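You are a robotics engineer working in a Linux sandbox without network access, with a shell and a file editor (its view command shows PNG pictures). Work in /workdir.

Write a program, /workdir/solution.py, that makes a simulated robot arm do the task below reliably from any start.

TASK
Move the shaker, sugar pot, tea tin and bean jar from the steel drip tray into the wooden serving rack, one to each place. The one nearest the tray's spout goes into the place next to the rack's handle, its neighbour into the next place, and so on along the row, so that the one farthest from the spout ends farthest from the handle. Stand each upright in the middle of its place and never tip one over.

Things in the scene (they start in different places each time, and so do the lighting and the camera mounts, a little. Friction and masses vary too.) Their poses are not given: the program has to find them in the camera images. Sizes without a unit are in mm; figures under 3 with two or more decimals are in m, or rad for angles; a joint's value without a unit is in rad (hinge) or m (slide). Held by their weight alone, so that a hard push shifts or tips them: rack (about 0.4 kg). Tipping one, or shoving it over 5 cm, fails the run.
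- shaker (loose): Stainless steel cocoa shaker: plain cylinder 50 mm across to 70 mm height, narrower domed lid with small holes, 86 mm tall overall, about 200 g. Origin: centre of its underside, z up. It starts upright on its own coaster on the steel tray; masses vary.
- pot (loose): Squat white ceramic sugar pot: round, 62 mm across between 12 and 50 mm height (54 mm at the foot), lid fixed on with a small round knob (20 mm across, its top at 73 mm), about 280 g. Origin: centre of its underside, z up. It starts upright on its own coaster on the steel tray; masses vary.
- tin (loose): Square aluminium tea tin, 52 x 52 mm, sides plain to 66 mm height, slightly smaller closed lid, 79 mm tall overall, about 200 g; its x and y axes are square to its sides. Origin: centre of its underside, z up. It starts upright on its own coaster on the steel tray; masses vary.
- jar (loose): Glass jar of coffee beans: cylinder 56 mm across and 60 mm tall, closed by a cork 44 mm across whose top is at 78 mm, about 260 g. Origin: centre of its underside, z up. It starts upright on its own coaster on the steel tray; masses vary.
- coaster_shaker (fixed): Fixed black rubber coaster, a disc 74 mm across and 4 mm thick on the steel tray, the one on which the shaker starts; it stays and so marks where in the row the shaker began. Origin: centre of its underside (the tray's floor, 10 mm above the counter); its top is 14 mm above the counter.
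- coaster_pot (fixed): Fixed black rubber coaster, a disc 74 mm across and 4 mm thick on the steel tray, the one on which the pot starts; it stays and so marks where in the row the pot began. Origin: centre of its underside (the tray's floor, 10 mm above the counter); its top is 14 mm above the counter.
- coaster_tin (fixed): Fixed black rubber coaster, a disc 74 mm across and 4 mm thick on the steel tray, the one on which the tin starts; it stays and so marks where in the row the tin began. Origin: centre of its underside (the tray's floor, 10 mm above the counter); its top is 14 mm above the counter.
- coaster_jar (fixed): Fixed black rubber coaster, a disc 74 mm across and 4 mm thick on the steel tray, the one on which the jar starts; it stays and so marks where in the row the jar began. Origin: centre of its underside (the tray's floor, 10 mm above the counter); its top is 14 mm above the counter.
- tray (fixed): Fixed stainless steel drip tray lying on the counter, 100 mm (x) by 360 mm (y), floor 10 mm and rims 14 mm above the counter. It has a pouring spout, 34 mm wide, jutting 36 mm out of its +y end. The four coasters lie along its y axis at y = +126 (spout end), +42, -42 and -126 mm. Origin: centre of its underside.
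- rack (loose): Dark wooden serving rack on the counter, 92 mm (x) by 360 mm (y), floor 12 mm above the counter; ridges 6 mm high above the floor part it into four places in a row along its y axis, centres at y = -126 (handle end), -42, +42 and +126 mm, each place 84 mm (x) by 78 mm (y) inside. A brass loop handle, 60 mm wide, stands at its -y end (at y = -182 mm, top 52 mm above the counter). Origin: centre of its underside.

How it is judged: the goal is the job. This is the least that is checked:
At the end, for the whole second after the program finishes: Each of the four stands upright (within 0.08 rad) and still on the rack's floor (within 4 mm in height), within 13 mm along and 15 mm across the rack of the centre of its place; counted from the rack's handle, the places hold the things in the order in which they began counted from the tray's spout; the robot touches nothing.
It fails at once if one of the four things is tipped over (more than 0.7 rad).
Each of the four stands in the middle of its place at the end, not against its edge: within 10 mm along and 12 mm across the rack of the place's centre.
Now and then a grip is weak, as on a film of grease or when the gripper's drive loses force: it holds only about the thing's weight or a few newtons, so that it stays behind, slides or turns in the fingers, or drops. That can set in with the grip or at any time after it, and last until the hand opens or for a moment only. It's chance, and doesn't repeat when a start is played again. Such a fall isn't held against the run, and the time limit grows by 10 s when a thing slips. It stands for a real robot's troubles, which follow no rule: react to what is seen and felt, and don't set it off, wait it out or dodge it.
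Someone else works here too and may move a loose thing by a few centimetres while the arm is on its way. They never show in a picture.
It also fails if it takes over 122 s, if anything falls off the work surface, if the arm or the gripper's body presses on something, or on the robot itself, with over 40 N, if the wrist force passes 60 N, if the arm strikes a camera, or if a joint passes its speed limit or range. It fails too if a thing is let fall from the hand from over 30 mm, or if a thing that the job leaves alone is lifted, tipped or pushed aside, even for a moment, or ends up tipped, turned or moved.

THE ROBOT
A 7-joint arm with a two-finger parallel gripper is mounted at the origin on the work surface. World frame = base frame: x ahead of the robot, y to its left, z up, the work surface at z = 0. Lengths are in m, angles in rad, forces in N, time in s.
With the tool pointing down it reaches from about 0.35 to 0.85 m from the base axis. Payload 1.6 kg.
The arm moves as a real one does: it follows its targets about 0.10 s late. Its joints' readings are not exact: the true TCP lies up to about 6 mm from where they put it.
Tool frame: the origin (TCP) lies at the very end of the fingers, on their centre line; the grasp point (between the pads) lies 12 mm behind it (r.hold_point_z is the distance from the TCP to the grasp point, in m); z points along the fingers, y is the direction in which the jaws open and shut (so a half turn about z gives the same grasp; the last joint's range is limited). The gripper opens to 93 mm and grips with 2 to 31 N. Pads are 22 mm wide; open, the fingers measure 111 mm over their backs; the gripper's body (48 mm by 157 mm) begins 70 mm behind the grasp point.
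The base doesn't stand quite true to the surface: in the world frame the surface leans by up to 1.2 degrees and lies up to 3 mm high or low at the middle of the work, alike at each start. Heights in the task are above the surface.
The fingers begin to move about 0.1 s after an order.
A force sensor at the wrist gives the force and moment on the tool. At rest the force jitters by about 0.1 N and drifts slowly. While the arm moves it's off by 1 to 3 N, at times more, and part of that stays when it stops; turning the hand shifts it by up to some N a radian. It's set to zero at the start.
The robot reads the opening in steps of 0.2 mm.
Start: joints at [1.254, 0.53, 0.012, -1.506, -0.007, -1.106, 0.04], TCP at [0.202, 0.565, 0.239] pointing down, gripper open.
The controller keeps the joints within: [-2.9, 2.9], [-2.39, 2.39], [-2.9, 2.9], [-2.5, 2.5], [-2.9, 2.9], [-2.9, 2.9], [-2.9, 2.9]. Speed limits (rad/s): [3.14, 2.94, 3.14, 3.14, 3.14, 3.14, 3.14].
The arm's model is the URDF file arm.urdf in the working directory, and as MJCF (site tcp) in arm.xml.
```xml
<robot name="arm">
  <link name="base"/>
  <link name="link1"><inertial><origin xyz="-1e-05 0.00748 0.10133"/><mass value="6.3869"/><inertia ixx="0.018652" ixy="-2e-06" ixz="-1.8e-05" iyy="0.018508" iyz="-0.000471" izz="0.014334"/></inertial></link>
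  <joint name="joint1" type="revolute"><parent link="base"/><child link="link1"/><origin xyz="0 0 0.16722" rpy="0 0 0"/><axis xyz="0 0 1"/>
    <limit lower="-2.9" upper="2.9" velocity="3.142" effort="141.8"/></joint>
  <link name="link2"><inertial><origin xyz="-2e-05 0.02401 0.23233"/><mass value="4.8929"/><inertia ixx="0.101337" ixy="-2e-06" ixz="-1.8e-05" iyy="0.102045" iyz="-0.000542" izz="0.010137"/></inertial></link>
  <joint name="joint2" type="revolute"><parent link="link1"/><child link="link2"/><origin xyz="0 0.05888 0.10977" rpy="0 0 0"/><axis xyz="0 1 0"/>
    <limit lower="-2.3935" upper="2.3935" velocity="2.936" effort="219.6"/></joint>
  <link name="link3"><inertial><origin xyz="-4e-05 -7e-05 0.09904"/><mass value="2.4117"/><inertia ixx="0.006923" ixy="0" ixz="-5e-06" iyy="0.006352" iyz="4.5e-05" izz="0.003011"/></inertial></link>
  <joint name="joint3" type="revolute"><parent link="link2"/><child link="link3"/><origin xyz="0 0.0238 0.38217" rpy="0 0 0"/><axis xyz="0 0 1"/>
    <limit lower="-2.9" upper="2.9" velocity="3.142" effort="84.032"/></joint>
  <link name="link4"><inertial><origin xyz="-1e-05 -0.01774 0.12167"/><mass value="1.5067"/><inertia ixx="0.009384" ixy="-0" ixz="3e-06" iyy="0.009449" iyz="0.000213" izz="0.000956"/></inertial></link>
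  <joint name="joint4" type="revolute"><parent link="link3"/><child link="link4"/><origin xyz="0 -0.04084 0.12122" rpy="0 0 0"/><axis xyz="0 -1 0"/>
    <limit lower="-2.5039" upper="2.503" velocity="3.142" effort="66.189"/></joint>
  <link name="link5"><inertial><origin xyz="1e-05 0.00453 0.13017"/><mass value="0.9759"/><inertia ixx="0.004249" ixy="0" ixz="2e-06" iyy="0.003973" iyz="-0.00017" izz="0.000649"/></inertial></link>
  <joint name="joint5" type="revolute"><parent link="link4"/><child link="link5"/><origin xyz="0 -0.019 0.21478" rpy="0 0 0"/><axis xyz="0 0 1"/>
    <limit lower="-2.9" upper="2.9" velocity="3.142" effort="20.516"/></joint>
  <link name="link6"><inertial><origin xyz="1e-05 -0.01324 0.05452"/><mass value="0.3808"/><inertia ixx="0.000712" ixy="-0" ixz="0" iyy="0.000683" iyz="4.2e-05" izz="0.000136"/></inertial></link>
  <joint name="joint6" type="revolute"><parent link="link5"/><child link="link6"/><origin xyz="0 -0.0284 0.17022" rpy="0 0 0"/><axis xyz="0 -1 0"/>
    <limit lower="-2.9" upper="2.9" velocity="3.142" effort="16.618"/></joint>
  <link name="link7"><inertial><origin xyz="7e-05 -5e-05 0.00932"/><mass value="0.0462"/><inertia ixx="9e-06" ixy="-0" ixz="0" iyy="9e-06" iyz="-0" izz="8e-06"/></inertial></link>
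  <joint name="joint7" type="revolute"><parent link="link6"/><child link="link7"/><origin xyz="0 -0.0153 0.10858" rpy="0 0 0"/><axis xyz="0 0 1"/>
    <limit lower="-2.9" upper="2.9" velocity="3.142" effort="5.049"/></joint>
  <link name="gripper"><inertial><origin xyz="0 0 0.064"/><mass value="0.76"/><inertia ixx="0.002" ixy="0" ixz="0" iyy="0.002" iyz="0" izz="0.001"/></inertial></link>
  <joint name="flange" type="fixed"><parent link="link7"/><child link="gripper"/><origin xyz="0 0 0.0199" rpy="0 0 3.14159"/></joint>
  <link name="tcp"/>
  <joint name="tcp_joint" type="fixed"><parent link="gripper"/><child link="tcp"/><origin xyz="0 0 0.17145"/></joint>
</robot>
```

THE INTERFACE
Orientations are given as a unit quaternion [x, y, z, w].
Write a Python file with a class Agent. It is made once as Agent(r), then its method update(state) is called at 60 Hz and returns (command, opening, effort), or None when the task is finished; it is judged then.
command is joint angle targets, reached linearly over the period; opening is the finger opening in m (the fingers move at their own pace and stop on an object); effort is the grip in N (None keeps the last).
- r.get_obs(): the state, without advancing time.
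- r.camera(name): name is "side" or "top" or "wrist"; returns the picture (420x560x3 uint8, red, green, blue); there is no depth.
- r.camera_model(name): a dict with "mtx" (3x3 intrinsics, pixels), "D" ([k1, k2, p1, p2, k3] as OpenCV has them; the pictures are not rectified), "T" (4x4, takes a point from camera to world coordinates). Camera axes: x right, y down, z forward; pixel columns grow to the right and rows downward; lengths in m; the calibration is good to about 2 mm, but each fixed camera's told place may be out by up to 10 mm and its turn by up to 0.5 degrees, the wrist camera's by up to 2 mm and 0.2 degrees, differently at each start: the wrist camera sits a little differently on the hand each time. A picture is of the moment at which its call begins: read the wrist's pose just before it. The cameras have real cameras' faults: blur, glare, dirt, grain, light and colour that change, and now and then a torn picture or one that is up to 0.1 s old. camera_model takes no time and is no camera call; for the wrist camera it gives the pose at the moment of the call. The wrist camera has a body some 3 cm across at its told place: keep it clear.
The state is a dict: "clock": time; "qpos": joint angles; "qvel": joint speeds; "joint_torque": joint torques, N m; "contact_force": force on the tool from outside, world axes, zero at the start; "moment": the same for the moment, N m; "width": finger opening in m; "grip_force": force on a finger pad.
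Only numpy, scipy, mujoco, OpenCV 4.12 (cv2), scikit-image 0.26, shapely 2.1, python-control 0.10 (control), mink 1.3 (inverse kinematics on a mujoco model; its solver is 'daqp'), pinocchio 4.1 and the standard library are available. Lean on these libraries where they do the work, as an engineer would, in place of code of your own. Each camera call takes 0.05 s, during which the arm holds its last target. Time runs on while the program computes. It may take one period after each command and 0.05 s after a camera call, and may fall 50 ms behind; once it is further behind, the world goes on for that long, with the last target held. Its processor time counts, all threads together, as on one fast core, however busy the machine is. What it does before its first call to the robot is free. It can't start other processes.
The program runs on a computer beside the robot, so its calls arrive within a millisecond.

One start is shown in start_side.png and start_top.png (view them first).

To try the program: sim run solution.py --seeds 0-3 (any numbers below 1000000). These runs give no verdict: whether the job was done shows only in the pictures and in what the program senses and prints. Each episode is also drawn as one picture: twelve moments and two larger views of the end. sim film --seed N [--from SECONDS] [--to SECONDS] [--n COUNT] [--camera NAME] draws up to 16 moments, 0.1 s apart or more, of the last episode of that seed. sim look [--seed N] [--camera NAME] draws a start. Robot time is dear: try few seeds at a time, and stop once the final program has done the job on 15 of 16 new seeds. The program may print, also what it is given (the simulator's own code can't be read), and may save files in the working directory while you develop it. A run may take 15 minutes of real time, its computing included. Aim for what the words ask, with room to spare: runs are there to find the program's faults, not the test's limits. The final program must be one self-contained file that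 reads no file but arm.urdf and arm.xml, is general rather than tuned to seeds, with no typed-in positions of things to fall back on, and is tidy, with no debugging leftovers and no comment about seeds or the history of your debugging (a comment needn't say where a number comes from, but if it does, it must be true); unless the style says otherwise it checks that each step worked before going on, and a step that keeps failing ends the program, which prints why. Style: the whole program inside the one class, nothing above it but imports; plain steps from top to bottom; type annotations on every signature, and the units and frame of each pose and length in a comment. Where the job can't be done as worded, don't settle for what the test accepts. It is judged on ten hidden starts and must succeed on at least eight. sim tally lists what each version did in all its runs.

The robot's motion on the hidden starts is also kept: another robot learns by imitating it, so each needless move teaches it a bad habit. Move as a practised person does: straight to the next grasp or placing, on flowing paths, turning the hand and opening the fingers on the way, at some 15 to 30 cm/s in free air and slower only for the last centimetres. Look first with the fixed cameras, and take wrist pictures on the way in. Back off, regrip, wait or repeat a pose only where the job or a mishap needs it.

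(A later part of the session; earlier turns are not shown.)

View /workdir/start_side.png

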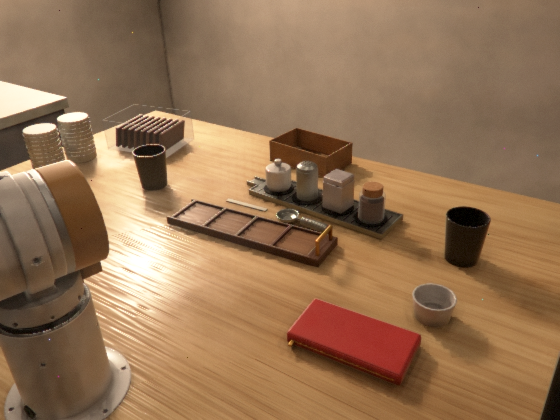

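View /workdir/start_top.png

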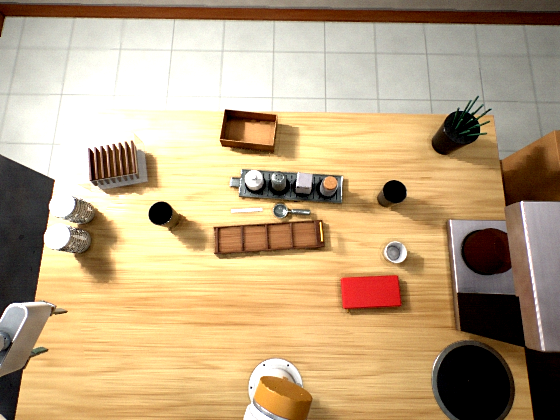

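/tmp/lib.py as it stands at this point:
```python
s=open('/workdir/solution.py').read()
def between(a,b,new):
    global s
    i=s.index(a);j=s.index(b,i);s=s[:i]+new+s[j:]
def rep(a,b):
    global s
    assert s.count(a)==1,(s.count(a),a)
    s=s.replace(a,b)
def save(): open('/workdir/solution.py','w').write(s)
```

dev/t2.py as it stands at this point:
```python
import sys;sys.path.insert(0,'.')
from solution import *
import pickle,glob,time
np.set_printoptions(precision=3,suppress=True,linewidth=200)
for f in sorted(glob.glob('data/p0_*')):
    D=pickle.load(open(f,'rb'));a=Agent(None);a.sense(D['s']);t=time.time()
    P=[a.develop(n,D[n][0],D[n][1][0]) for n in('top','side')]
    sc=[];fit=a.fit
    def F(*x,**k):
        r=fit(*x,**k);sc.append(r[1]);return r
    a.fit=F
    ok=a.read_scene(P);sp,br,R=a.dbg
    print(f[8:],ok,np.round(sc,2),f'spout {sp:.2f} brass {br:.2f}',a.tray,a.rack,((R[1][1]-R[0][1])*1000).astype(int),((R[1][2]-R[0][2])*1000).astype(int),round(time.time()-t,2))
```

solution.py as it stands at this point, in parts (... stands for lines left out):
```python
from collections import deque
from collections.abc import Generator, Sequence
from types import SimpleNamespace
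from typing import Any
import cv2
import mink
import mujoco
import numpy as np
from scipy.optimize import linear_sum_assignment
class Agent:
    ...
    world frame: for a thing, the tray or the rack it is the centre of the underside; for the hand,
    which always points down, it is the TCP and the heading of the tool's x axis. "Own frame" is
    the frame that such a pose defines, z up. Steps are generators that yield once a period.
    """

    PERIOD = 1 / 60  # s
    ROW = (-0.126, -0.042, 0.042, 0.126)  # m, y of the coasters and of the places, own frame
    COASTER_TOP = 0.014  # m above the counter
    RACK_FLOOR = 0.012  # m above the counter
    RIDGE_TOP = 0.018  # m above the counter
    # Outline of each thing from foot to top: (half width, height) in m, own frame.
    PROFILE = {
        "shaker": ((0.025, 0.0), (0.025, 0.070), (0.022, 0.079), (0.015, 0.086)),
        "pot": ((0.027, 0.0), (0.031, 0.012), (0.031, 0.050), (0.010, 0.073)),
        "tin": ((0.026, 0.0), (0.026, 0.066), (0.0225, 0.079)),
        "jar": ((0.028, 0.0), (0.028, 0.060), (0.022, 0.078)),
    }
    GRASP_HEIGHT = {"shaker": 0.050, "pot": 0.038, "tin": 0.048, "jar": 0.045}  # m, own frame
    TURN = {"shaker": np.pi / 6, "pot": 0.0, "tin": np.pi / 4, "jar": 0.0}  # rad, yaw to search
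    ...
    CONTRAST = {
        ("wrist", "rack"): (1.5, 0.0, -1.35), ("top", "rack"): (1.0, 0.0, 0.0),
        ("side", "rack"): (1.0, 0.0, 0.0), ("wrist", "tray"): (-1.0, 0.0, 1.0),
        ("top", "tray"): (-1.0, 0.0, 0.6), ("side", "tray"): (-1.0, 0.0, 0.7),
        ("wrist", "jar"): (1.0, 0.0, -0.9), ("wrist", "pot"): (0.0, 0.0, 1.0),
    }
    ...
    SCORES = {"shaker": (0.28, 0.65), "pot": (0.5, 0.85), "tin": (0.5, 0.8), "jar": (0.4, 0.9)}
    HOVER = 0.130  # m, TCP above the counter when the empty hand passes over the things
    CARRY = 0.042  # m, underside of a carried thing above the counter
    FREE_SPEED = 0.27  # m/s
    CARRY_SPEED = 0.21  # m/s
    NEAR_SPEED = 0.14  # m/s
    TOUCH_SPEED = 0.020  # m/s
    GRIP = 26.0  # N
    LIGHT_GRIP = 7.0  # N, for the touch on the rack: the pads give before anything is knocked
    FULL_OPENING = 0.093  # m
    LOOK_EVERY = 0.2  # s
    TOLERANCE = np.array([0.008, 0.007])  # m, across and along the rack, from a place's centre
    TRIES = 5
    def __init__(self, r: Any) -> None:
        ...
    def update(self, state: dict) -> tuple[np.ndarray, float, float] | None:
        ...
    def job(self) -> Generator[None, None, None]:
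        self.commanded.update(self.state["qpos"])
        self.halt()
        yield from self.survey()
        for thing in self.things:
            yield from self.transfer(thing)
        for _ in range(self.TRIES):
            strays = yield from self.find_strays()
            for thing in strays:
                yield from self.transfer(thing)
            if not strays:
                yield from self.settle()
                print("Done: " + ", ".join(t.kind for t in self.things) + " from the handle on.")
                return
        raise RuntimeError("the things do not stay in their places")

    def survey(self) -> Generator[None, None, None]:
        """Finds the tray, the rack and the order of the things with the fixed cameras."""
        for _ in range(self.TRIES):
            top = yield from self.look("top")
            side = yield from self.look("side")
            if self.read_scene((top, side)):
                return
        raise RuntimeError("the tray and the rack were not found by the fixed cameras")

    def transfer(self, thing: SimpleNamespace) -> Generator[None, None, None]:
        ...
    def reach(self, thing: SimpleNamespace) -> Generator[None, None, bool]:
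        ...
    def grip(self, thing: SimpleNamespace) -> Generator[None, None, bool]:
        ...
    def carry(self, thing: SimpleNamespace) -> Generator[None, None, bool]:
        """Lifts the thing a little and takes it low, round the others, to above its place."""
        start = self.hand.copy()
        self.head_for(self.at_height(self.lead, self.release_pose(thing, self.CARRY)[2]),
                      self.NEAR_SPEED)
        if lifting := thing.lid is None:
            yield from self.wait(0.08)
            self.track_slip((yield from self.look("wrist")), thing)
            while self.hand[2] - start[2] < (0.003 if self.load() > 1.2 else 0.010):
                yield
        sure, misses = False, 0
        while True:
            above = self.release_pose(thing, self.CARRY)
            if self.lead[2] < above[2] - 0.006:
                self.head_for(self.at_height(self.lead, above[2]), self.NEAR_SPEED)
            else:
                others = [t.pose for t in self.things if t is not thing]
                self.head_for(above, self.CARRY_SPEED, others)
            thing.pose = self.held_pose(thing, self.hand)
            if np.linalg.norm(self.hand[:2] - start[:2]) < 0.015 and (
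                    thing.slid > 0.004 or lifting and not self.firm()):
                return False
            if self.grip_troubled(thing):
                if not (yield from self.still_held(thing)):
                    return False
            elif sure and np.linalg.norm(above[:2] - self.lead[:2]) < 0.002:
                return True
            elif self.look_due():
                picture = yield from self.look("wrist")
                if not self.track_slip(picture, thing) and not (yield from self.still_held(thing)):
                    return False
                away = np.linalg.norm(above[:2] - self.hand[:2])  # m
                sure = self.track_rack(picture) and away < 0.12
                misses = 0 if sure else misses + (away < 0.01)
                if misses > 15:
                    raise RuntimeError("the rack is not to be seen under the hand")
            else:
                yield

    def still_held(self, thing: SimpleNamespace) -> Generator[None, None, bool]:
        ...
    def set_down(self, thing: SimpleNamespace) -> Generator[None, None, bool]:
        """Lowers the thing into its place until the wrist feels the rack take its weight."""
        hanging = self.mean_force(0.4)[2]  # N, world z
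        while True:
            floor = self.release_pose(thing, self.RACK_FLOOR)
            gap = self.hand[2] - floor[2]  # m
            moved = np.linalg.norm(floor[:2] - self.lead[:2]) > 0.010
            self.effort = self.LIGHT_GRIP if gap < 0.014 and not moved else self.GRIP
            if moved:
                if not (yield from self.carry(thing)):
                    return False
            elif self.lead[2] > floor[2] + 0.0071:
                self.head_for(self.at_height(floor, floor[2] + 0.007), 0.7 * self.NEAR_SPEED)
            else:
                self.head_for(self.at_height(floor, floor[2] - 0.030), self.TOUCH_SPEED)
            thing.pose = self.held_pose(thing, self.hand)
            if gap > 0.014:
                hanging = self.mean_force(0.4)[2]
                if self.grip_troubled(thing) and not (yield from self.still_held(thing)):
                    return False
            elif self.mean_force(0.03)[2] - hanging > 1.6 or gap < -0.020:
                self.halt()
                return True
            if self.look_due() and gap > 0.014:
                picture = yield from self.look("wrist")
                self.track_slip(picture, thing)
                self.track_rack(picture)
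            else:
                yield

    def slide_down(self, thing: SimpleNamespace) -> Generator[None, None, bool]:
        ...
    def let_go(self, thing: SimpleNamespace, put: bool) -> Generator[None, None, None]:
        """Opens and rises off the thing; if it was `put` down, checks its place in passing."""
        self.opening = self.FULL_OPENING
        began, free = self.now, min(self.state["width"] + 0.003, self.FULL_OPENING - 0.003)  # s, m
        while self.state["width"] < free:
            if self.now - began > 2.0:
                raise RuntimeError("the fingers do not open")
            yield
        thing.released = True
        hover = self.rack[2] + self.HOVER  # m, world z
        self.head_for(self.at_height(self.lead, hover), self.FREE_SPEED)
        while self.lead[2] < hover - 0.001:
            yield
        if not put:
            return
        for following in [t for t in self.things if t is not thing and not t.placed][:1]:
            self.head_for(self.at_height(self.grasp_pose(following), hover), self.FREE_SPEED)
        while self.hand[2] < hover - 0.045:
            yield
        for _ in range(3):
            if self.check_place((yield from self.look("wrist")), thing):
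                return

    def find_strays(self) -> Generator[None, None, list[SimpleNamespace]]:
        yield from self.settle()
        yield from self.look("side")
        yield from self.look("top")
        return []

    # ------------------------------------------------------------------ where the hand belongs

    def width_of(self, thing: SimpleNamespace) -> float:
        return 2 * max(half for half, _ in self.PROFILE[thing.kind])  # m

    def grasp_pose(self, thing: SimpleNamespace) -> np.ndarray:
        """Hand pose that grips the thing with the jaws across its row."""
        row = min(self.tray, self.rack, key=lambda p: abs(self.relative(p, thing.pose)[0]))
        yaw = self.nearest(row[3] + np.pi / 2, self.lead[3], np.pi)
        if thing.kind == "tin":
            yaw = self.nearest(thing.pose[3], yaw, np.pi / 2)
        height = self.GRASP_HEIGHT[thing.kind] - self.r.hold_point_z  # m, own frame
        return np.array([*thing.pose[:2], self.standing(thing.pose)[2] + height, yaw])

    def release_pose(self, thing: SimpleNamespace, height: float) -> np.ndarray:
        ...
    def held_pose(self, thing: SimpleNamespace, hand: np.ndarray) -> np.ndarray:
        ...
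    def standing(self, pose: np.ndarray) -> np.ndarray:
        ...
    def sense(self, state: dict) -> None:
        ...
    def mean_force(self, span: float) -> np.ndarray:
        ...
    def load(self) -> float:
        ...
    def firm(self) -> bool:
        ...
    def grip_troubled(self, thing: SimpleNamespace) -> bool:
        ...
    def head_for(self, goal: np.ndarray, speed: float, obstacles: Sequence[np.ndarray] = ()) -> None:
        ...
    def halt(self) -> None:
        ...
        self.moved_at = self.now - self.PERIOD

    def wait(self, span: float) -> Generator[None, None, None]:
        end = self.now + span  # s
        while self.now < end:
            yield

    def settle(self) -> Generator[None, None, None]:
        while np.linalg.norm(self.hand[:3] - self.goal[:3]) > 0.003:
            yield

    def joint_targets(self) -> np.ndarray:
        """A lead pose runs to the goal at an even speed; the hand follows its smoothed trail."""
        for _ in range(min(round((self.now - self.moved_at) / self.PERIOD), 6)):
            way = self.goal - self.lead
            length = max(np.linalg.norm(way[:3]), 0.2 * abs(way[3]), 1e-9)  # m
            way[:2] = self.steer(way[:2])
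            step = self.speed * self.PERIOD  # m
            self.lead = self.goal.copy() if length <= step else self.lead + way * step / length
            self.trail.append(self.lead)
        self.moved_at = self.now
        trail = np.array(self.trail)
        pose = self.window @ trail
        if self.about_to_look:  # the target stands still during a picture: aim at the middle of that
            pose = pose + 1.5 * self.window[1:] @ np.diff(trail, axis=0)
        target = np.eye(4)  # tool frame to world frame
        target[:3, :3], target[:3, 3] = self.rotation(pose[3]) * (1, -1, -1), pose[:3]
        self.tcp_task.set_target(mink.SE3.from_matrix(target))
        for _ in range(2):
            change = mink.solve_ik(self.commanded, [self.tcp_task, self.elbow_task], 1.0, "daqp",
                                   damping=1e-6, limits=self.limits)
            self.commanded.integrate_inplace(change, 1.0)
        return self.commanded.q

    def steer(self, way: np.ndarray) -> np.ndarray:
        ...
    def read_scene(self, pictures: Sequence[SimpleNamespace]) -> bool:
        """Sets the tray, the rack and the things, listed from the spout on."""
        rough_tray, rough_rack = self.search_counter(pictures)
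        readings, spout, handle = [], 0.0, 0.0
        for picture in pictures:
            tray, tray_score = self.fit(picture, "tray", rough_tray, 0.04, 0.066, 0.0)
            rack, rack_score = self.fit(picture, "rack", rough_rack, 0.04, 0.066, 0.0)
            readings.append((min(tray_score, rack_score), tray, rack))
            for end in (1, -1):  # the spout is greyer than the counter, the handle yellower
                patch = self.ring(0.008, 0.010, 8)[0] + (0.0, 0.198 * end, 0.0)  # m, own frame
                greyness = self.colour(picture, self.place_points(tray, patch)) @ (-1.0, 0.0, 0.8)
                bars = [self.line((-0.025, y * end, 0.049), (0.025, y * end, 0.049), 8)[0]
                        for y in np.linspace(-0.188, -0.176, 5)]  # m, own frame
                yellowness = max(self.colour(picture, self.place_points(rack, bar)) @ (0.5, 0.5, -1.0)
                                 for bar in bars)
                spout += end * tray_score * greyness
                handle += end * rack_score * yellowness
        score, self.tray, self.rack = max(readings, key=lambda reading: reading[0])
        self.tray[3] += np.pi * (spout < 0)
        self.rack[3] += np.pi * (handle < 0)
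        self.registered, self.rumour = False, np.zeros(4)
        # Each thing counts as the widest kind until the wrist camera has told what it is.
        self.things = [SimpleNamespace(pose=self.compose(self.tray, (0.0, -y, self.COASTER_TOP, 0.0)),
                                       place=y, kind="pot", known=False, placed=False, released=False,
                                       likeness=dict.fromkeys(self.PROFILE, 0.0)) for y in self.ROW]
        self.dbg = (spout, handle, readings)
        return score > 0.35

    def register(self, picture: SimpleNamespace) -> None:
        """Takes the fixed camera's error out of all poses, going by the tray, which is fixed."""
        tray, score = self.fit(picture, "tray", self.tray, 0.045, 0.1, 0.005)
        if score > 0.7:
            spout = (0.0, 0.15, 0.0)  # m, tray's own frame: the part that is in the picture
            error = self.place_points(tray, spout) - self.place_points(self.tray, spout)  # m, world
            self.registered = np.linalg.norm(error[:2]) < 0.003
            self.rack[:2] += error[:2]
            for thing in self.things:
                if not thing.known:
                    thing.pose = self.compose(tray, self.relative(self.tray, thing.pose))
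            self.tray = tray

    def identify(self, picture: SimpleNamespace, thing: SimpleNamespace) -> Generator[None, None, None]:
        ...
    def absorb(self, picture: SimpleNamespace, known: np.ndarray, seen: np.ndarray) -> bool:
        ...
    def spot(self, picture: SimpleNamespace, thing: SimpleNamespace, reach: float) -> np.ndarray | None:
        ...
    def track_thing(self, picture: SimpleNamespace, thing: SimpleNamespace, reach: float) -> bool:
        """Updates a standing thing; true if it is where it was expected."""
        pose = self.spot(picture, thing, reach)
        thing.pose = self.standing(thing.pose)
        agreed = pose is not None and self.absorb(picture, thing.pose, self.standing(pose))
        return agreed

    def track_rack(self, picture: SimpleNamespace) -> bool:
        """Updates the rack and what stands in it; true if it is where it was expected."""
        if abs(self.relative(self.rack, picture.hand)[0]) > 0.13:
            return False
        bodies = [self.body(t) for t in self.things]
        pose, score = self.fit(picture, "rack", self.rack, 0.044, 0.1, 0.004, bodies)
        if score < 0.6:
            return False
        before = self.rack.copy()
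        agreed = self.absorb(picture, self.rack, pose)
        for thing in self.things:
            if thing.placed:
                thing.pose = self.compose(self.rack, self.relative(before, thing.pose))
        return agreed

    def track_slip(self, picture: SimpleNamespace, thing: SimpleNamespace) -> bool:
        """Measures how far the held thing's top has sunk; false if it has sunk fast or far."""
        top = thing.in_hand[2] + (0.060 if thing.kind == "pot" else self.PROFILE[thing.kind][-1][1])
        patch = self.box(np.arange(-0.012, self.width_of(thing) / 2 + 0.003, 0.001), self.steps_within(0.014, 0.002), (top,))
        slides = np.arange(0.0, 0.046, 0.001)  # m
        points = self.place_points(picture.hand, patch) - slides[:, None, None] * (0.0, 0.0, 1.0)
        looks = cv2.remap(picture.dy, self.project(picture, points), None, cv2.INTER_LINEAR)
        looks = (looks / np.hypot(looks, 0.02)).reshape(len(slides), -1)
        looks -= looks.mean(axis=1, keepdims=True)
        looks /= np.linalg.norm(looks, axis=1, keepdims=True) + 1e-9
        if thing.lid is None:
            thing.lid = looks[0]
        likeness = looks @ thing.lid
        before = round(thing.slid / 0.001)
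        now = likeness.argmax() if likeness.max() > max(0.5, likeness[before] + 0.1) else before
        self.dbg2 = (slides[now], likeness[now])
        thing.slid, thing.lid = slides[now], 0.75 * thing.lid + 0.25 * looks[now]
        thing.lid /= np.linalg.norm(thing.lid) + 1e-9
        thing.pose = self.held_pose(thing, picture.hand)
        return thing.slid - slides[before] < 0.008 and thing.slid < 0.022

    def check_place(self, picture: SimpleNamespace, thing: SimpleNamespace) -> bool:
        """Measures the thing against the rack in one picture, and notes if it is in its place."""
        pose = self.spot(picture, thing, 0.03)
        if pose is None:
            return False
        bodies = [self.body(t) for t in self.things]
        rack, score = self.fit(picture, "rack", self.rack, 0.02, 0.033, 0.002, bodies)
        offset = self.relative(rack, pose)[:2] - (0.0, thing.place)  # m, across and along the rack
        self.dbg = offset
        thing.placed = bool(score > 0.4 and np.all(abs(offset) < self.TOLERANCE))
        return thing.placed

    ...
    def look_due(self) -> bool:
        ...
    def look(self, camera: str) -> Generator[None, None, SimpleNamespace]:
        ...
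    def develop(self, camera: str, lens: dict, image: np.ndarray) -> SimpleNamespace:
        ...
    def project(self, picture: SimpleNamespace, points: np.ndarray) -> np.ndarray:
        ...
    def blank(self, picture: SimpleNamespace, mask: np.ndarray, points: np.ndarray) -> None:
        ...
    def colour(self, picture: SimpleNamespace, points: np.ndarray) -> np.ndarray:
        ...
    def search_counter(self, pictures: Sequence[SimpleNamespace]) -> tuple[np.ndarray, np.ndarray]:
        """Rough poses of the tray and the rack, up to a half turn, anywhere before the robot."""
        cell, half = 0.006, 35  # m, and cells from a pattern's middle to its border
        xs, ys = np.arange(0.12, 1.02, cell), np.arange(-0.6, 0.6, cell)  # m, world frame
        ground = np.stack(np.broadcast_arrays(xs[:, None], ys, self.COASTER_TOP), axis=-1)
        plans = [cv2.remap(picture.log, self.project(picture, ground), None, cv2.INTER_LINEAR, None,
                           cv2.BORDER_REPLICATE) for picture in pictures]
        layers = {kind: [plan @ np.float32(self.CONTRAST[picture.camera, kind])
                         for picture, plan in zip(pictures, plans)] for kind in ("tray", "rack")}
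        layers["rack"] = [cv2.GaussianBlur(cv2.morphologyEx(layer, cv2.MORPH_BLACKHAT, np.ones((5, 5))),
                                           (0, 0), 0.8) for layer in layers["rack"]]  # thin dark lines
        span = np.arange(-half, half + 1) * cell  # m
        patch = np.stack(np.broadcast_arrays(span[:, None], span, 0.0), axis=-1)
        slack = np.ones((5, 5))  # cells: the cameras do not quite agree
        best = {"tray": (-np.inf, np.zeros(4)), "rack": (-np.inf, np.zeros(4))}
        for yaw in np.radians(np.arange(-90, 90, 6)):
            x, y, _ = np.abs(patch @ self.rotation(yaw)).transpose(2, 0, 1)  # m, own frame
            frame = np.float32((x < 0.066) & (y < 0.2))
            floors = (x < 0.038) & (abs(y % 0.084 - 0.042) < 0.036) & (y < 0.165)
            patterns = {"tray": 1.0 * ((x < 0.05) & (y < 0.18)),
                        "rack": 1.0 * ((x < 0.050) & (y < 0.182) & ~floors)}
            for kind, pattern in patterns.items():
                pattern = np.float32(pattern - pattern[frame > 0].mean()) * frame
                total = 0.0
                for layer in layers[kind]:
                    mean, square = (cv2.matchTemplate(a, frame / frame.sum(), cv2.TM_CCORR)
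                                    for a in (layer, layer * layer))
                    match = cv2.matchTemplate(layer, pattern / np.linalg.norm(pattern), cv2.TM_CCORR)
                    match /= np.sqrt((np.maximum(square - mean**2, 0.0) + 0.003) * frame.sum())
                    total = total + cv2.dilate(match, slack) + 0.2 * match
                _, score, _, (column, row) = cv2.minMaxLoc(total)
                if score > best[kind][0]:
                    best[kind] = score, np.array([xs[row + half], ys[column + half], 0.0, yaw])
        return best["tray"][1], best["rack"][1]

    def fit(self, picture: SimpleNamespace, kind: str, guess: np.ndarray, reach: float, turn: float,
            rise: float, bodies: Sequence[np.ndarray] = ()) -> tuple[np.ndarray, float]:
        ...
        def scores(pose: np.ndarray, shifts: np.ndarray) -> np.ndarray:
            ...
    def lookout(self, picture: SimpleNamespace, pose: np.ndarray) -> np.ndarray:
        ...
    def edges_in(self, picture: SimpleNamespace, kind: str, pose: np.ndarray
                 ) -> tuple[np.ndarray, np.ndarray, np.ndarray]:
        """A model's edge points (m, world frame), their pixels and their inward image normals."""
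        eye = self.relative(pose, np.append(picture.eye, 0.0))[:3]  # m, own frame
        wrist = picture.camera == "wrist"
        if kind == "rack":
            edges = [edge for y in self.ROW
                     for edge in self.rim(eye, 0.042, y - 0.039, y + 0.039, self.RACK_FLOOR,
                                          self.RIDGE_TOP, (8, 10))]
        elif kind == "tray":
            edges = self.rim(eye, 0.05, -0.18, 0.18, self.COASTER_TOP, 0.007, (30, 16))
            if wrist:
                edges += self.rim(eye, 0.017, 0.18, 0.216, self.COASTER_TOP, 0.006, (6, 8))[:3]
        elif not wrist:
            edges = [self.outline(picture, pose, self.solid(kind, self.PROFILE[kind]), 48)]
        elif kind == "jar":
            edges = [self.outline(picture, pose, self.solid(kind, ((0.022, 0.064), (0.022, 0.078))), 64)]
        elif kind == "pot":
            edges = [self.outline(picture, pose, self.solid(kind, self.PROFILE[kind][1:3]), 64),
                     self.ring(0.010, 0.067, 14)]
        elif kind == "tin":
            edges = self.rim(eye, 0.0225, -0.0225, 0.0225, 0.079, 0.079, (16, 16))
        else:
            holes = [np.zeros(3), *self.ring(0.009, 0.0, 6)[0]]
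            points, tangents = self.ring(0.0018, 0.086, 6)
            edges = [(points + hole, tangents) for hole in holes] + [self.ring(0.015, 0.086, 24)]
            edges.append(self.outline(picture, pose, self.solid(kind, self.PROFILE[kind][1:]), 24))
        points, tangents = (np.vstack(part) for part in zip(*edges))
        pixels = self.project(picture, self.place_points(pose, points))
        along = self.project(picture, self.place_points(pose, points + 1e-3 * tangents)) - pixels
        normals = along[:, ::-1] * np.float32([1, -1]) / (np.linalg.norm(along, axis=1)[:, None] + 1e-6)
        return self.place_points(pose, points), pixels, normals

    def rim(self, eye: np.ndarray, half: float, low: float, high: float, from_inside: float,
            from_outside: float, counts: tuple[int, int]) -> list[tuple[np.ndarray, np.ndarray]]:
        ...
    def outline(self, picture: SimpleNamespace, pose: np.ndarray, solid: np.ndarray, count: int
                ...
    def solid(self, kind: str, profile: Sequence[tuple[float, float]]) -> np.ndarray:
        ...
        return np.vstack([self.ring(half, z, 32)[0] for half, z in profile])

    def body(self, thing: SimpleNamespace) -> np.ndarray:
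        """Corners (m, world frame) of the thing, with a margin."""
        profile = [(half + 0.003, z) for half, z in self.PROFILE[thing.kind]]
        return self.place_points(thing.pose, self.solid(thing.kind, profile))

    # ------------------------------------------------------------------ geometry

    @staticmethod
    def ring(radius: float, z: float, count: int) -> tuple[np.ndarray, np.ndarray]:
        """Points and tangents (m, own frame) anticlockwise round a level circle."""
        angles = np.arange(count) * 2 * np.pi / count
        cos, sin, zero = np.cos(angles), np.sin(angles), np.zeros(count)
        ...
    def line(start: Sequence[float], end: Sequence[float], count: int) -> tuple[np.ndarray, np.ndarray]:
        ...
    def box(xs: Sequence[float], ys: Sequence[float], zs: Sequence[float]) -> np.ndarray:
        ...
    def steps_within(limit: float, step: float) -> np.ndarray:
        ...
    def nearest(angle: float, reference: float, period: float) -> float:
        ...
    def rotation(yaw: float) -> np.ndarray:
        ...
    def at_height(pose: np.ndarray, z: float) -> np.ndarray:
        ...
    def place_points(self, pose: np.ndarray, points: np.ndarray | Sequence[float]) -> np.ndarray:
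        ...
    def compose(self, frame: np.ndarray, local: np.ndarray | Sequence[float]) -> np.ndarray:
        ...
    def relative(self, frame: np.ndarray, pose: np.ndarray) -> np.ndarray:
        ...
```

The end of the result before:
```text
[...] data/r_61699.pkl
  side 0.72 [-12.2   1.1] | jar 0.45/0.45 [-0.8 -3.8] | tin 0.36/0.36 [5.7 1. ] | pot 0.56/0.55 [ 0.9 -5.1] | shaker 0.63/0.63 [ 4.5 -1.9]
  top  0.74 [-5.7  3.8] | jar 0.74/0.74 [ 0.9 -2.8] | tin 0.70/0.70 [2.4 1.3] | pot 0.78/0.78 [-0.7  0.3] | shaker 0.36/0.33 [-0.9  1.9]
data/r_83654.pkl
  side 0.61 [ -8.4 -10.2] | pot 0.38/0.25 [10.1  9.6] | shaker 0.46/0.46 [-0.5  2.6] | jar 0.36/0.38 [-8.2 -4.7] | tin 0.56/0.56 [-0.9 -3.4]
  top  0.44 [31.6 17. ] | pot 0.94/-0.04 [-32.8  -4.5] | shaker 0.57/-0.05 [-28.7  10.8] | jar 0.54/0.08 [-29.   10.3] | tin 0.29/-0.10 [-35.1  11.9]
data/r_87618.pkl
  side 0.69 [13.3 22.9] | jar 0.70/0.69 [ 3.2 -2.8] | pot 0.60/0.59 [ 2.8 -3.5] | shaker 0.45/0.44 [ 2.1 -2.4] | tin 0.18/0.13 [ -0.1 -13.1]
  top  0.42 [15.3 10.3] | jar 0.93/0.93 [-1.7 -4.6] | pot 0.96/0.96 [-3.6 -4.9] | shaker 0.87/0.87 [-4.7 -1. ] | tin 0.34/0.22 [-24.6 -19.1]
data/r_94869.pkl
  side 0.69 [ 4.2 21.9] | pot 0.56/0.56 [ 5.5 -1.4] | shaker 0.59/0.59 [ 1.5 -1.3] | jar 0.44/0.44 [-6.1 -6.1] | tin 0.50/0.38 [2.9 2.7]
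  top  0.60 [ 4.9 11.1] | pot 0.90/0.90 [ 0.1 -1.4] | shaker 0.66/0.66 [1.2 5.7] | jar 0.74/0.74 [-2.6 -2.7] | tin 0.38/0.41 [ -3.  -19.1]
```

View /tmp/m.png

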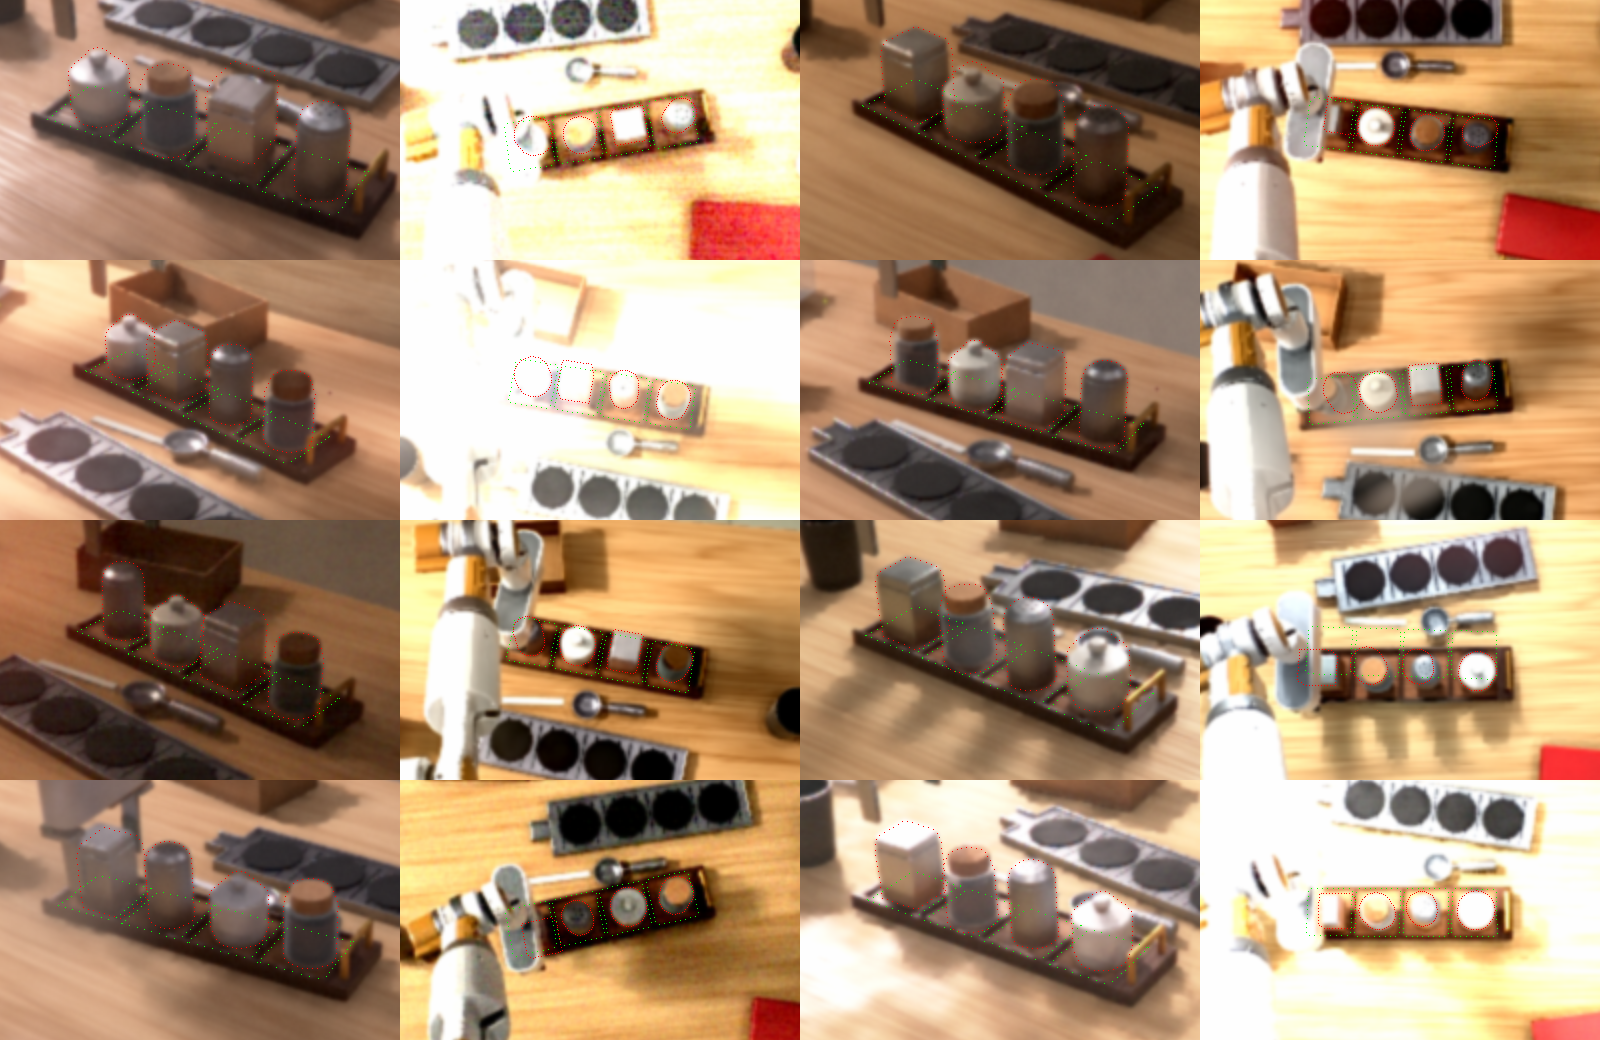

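```bash
cd /workdir; ls /tmp/lib.py; cat > /tmp/ed.py <<'E'
from lib import *
between('    def find_strays','    # ------------------------------------------------------------------ where the hand','''    def find_strays(self) -> Generator[None, None, list[SimpleNamespace]]:
        """The things that the fixed cameras show clearly better off their places than in them."""
        doubt = np.zeros(len(self.things))
        for camera in ("side", "top"):
            picture = yield from self.look(camera)
            rack, _ = self.fit(picture, "rack", self.rack, 0.04, 0.033, 0.0, self.bodies())
            for i, thing in enumerate(self.things[:-1]):  # the last is under the hand, just checked
                yield
                place = self.compose(rack, (0.0, thing.place, self.RACK_FLOOR, 0.0))
                near, far = (self.fit(picture, thing.kind, place, reach, 0.0, 0.0)[1]
                             for reach in (0.008, 0.034))
                doubt[i] += far - near
        self.dbg3 = doubt
        return [t for t, d in zip(self.things, doubt) if d > 0.4]

''')
between('''        for _ in range(self.TRIES):
            strays''','    def survey','''        for thing in (yield from self.find_strays()):
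            print(f"{self.now:.1f} s: the {thing.kind} seems to have left its place")
            thing.placed = False
            yield from self.transfer(thing)
        while np.linalg.norm(self.hand[:3] - self.goal[:3]) > 0.003:
            yield
        print("Done: " + ", ".join(t.kind for t in self.things) + ", counted from the handle.")

''')
between('    def settle','    def joint_targets','')
rep("        rough_tray, rough_rack = self.search_counter(pictures)\n","        rough_tray, rough_rack = self.search_counter(pictures)\n        rough_rack = self.recount(pictures, rough_rack, ())\n")
rep('''    def register(''','''    def recount(self, pictures: Sequence[SimpleNamespace], rack: np.ndarray,
                bodies: Sequence[np.ndarray]) -> np.ndarray:
        """The pose `rack`, or that pose one place on or back if the whole rack fits better there."""
        def score(places: int) -> float:
            pose = self.compose(rack, (0.0, places * self.PITCH, 0.0, 0.0))
            scores = [self.fit(p, "rack", pose, 0.034, 0.033, 0.0, bodies)[1] for p in pictures]
            return np.mean(scores) - 0.04 * abs(places)

        return self.compose(rack, (0.0, max((0, -1, 1), key=score) * self.PITCH, 0.0, 0.0))

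    def register(''')
rep("    COASTER_TOP =","    PITCH = 0.084  # m from one place to the next\n    COASTER_TOP =")
rep("(abs(y % 0.084 - 0.042) < 0.036)","(abs(y % self.PITCH - self.PITCH / 2) < 0.036)")
between('    def track_rack','    def track_slip','''    def track_rack(self, picture: SimpleNamespace) -> Generator[None, None, bool]:
        """Updates the rack and what stands in it; true if it is where it was expected."""
        if abs(self.relative(self.rack, picture.hand)[0]) > 0.13:
            return False
        pose, score = self.fit(picture, "rack", self.rack, 0.05, 0.1, 0.004, self.bodies())
        if score < 0.6:
            return False
        before = self.rack.copy()
        agreed = self.absorb(picture, self.rack, pose)
        if abs(self.relative(before, self.rack)[1]) > 0.03:  # from close by, all places look alike
            self.rack = self.recount([(yield from self.look("side"))], self.rack, self.bodies())
        for thing in self.things:
            if thing.placed:
                thing.pose = self.compose(self.rack, self.relative(before, thing.pose))
        return agreed

''')
rep("sure = self.track_rack(picture) and","sure = (yield from self.track_rack(picture)) and")
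rep("                self.track_rack(picture)\n","                yield from self.track_rack(picture)\n")
rep('''        bodies = [self.body(t) for t in self.things]
        rack, score = self.fit(picture, "rack", self.rack, 0.02, 0.033, 0.002, bodies)''','''        rack, score = self.fit(picture, "rack", self.rack, 0.03, 0.033, 0.002, self.bodies())''')
between('    def body(','    # ------------------------------------------------------------------ geometry','''    def bodies(self) -> list[np.ndarray]:
        """Corners (m, world frame) of each thing, with a margin."""
        return [self.place_points(t.pose, self.solid(t.kind, np.add(self.PROFILE[t.kind], (0.003, 0))))
                for t in self.things]

''')
rep('''self.RIDGE_TOP, (8, 10))]
''','''self.RIDGE_TOP, (8, 10))]
            if not wrist:  # the outer sides too, which are darker inside than out
                outer = self.rim(eye, 0.046, -0.18, 0.18, self.RIDGE_TOP, 0.0, (24, 2))[::2]
                edges += [(points, -tangents) for points, tangents in outer]
''')
rep("hover - 0.045","hover - 0.025")
save()
E
python /tmp/ed.py; python dev/t2.py | cut -c1-170
cat > dev/t3.py <<'E'
import sys;sys.path.insert(0,'/workdir')
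from solution import *
import pickle,glob
np.set_printoptions(precision=2,suppress=True,linewidth=200)
for f in sorted(glob.glob('data/r_*')):
    D=pickle.load(open(f,'rb'));A=Agent(None)
    rack=[x for x in D['F'] if x[1]=='rack' and D['P'][x[0]][0]=='wrist'][-1][2]
    kinds=list(dict.fromkeys(e[2] for e in D['EV']))
    if len(kinds)<4:continue
    pics={}
    for c,l,im,st,*_ in D['P']:
        if c!='wrist':A.history.clear();A.sense(st);pics[c]=A.develop(c,l,im)
    def look(c):
        return pics[c];yield
    A.look=look;A.rack=rack;out=[]
    for dx in(0,.018,-.018):   # pretend the places are elsewhere, as if the things had been moved
        A.things=[SimpleNamespace(kind=k,place=y+dx,pose=A.compose(rack,(0,y,.012,0))) for k,y in zip(kinds,A.ROW)]
        for _ in A.find_strays():pass
        out.append(A.dbg3[:3])
    print(f,*out,[A.relative(rack,A.recount([pics['side']],A.compose(rack,(0,k*.084,0,0)),A.bodies()))[1].round(3) for k in(-1,0,1)])
E
python dev/t3.py
```

```text
/tmp/lib.py
0.pkl True [0.93 0.89 0.65 0.71 0.77 0.72 0.9  0.93 0.59 0.89] spout 0.97 brass 0.79 [ 0.674 -0.054  0.     0.058] [ 0.48   0.055 -0.     0.128] [14 15  0  4] [ 2 11  0  
1.pkl True [0.88 0.87 0.64 0.65 0.69 0.79 0.83 0.88 0.45 0.87] spout 0.36 brass 0.62 [ 0.65   0.006 -0.     0.137] [ 0.461  0.068 -0.    -0.03 ] [  2 -25   0  -5] [  0 -2
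2.pkl True [0.86 0.79 0.63 0.68 0.66 0.65 0.9  0.86 0.49 0.79] spout 0.72 brass 0.87 [ 0.479 -0.027  0.    -0.151] [ 0.673  0.048 -0.     0.064] [-4  1  0  1] [-25 -10   
20951.pkl True [0.82 0.89 0.65 0.66 0.65 0.77 0.49 0.82 0.43 0.89] spout 0.27 brass 0.97 [ 0.67   0.012  0.    -0.131] [ 0.469  0.029 -0.     0.023] [ 14  -1   0 -29] [2 
3.pkl True [0.75 0.89 0.54 0.7  0.65 0.77 0.93 0.75 0.53 0.89] spout 0.69 brass 0.90 [ 0.658 -0.015 -0.     0.024] [ 0.465 -0.042 -0.    -0.101] [ 6 10  0 22] [-2  7  0 1
44688.pkl True [0.9  0.91 0.66 0.7  0.74 0.77 0.81 0.9  0.46 0.91] spout 0.36 brass 1.02 [ 0.654 -0.013 -0.    -0.067] [ 0.473  0.035 -0.    -0.143] [16  7  0  8] [ 4  7 
44902.pkl True [0.79 0.91 0.58 0.68 0.65 0.79 0.85 0.79 0.5  0.91] spout 0.62 brass 0.90 [ 0.658 -0.065  0.    -0.055] [ 0.465 -0.016  0.     0.102] [24 12  0 18] [14  8 
45428.pkl True [0.89 0.84 0.65 0.64 0.72 0.78 0.87 0.89 0.42 0.84] spout 0.56 brass 0.95 [ 0.659 -0.027  0.    -0.093] [ 0.465  0.058 -0.    -0.116] [ -2 -13   0  33] [-7
45590.pkl True [0.94 0.87 0.67 0.67 0.78 0.76 0.91 0.94 0.54 0.87] spout 0.67 brass 0.81 [ 0.658  0.044 -0.    -0.075] [ 0.471  0.042 -0.     0.107] [ 0 17  0 61] [-2 12 
5226.pkl True [0.86 0.91 0.61 0.67 0.67 0.77 0.85 0.86 0.54 0.91] spout 0.45 brass 1.06 [0.661 0.015 0.    0.122] [ 0.472 -0.01  -0.     0.079] [ 10  -3   0 -37] [-2 -8  
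5381.pkl True [0.93 0.91 0.66 0.72 0.77 0.78 0.88 0.93 0.55 0.91] spout 0.55 brass 1.09 [ 0.66  -0.06   0.     0.016] [ 0.466 -0.015  0.     0.149] [ 4 12  0 87] [ 0  6  
55843.pkl True [0.97 0.85 0.73 0.64 0.79 0.72 0.87 0.97 0.45 0.85] spout 0.49 brass 0.90 [ 0.474  0.042  0.    -0.136] [ 0.661 -0.039 -0.    -0.044] [-3 -1  0 -3] [-13  -
56639.pkl True [0.91 0.87 0.72 0.69 0.76 0.73 0.9  0.91 0.5  0.87] spout 0.82 brass 0.85 [ 0.471  0.002 -0.    -0.134] [ 0.654 -0.018 -0.    -0.104] [ 4  1  0 27] [-4 -4 
57715.pkl True [0.69 0.85 0.64 0.68 0.5  0.71 0.3  0.69 0.5  0.85] spout 0.15 brass 0.75 [ 0.481  0.013 -0.    -0.123] [ 0.666  0.059  0.    -0.098] [11 17  0 32] [21 10 
57806.pkl True [0.92 0.89 0.65 0.68 0.76 0.71 0.87 0.92 0.48 0.89] spout 0.64 brass 1.04 [ 0.469 -0.04   0.    -0.049] [ 0.664  0.036 -0.     0.107] [ 8 19  0 -4] [13 12 
58061.pkl True [0.88 0.87 0.63 0.67 0.71 0.74 0.89 0.88 0.55 0.87] spout 1.08 brass 0.69 [ 0.67   0.022  0.    -0.011] [ 0.467 -0.027 -0.    -0.061] [-16  -1   0  13] [-6
605.pkl True [0.75 0.91 0.6  0.69 0.57 0.77 0.92 0.75 0.56 0.91] spout 0.75 brass 0.88 [0.66  0.054 0.    0.044] [ 0.467 -0.041 -0.     0.099] [13  9  0  0] [2 5 0 4] 0.2
61977.pkl True [0.95 0.89 0.72 0.67 0.8  0.76 0.9  0.95 0.51 0.89] spout 1.00 brass 1.02 [ 0.473 -0.004 -0.     0.106] [ 0.668  0.038 -0.    -0.008] [ 9  2  0 13] [ 0 -3 
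61997.pkl True [0.94 0.91 0.66 0.69 0.76 0.77 0.9  0.94 0.53 0.91] spout 0.83 brass 0.75 [ 0.477 -0.034 -0.    -0.112] [ 0.66  -0.046 -0.     0.098] [-2 17  0 11] [ 0 12 
67206.pkl True [0.95 0.89 0.69 0.66 0.79 0.76 0.88 0.95 0.53 0.89] spout 0.57 brass 0.45 [ 0.666  0.032  0.    -0.147] [ 0.484 -0.039  0.     0.095] [-14 -13   0 -11] [-2
70047.pkl True [0.94 0.85 0.67 0.63 0.78 0.69 0.91 0.94 0.52 0.85] spout 0.78 brass 0.90 [ 0.473  0.01   0.    -0.125] [ 0.664  0.033 -0.    -0.092] [-17  11   0  21] [-2
73882.pkl True [0.86 0.84 0.59 0.6  0.7  0.71 0.92 0.86 0.51 0.84] spout 0.65 brass 0.73 [ 0.465 -0.032 -0.    -0.041] [ 0.646 -0.008 -0.     0.034] [18  0  0 21] [ 6 -6 
76311.pkl True [0.93 0.8  0.66 0.6  0.77 0.66 0.91 0.93 0.48 0.8 ] spout 0.63 brass 1.24 [ 0.471 -0.011  0.     0.101] [ 0.664  0.01   0.    -0.031] [-5 -1  0 10] [-19  -
83790.pkl True [0.89 0.92 0.66 0.68 0.73 0.79 0.61 0.89 0.52 0.92] spout 0.31 brass 0.76 [0.675 0.053 0.    0.08 ] [ 0.485 -0.023  0.     0.123] [-13   6   0 -12] [-22   
data/r_12246.pkl [-0.01  0.1   0.01] [0.93 0.61 0.65] [ 0.49  0.14 -0.03] [np.float64(-0.0), np.float64(0.0), np.float64(0.0)]
data/r_33635.pkl [-0.03 -0.04  0.  ] [ 0.33 -0.01  0.36] [0.69 0.18 0.17] [np.float64(0.0), np.float64(0.0), np.float64(0.0)]
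data/r_54229.pkl [0. 0. 0.] [ 0.37  0.45 -0.03] [-0.01  0.79  0.37] [np.float64(0.0), np.float64(0.0), np.float64(0.0)]
data/r_54370.pkl [0.41 0.44 0.64] [0.5  0.14 0.4 ] [0.44 0.27 0.17] [np.float64(0.0), np.float64(0.0), np.float64(0.0)]
data/r_61699.pkl [0. 0. 0.] [ 0.1   0.41 -0.02] [-0.06  0.18  0.68] [np.float64(0.0), np.float64(0.0), np.float64(-0.0)]
data/r_83654.pkl [0.11 0.   0.  ] [0.07 0.36 0.17] [0.12 0.51 0.47] [np.float64(0.0), np.float64(0.0), np.float64(0.084)]
data/r_87618.pkl [0. 0. 0.] [1.24 1.2  0.02] [-0.02  0.34  0.8 ] [np.float64(0.0), np.float64(0.0), np.float64(0.0)]
data/r_94869.pkl [0. 0. 0.] [0.29 0.6  0.55] [ 0.66  0.41 -0.06] [np.float64(0.0), np.float64(0.0), np.float64(-0.0)]
```

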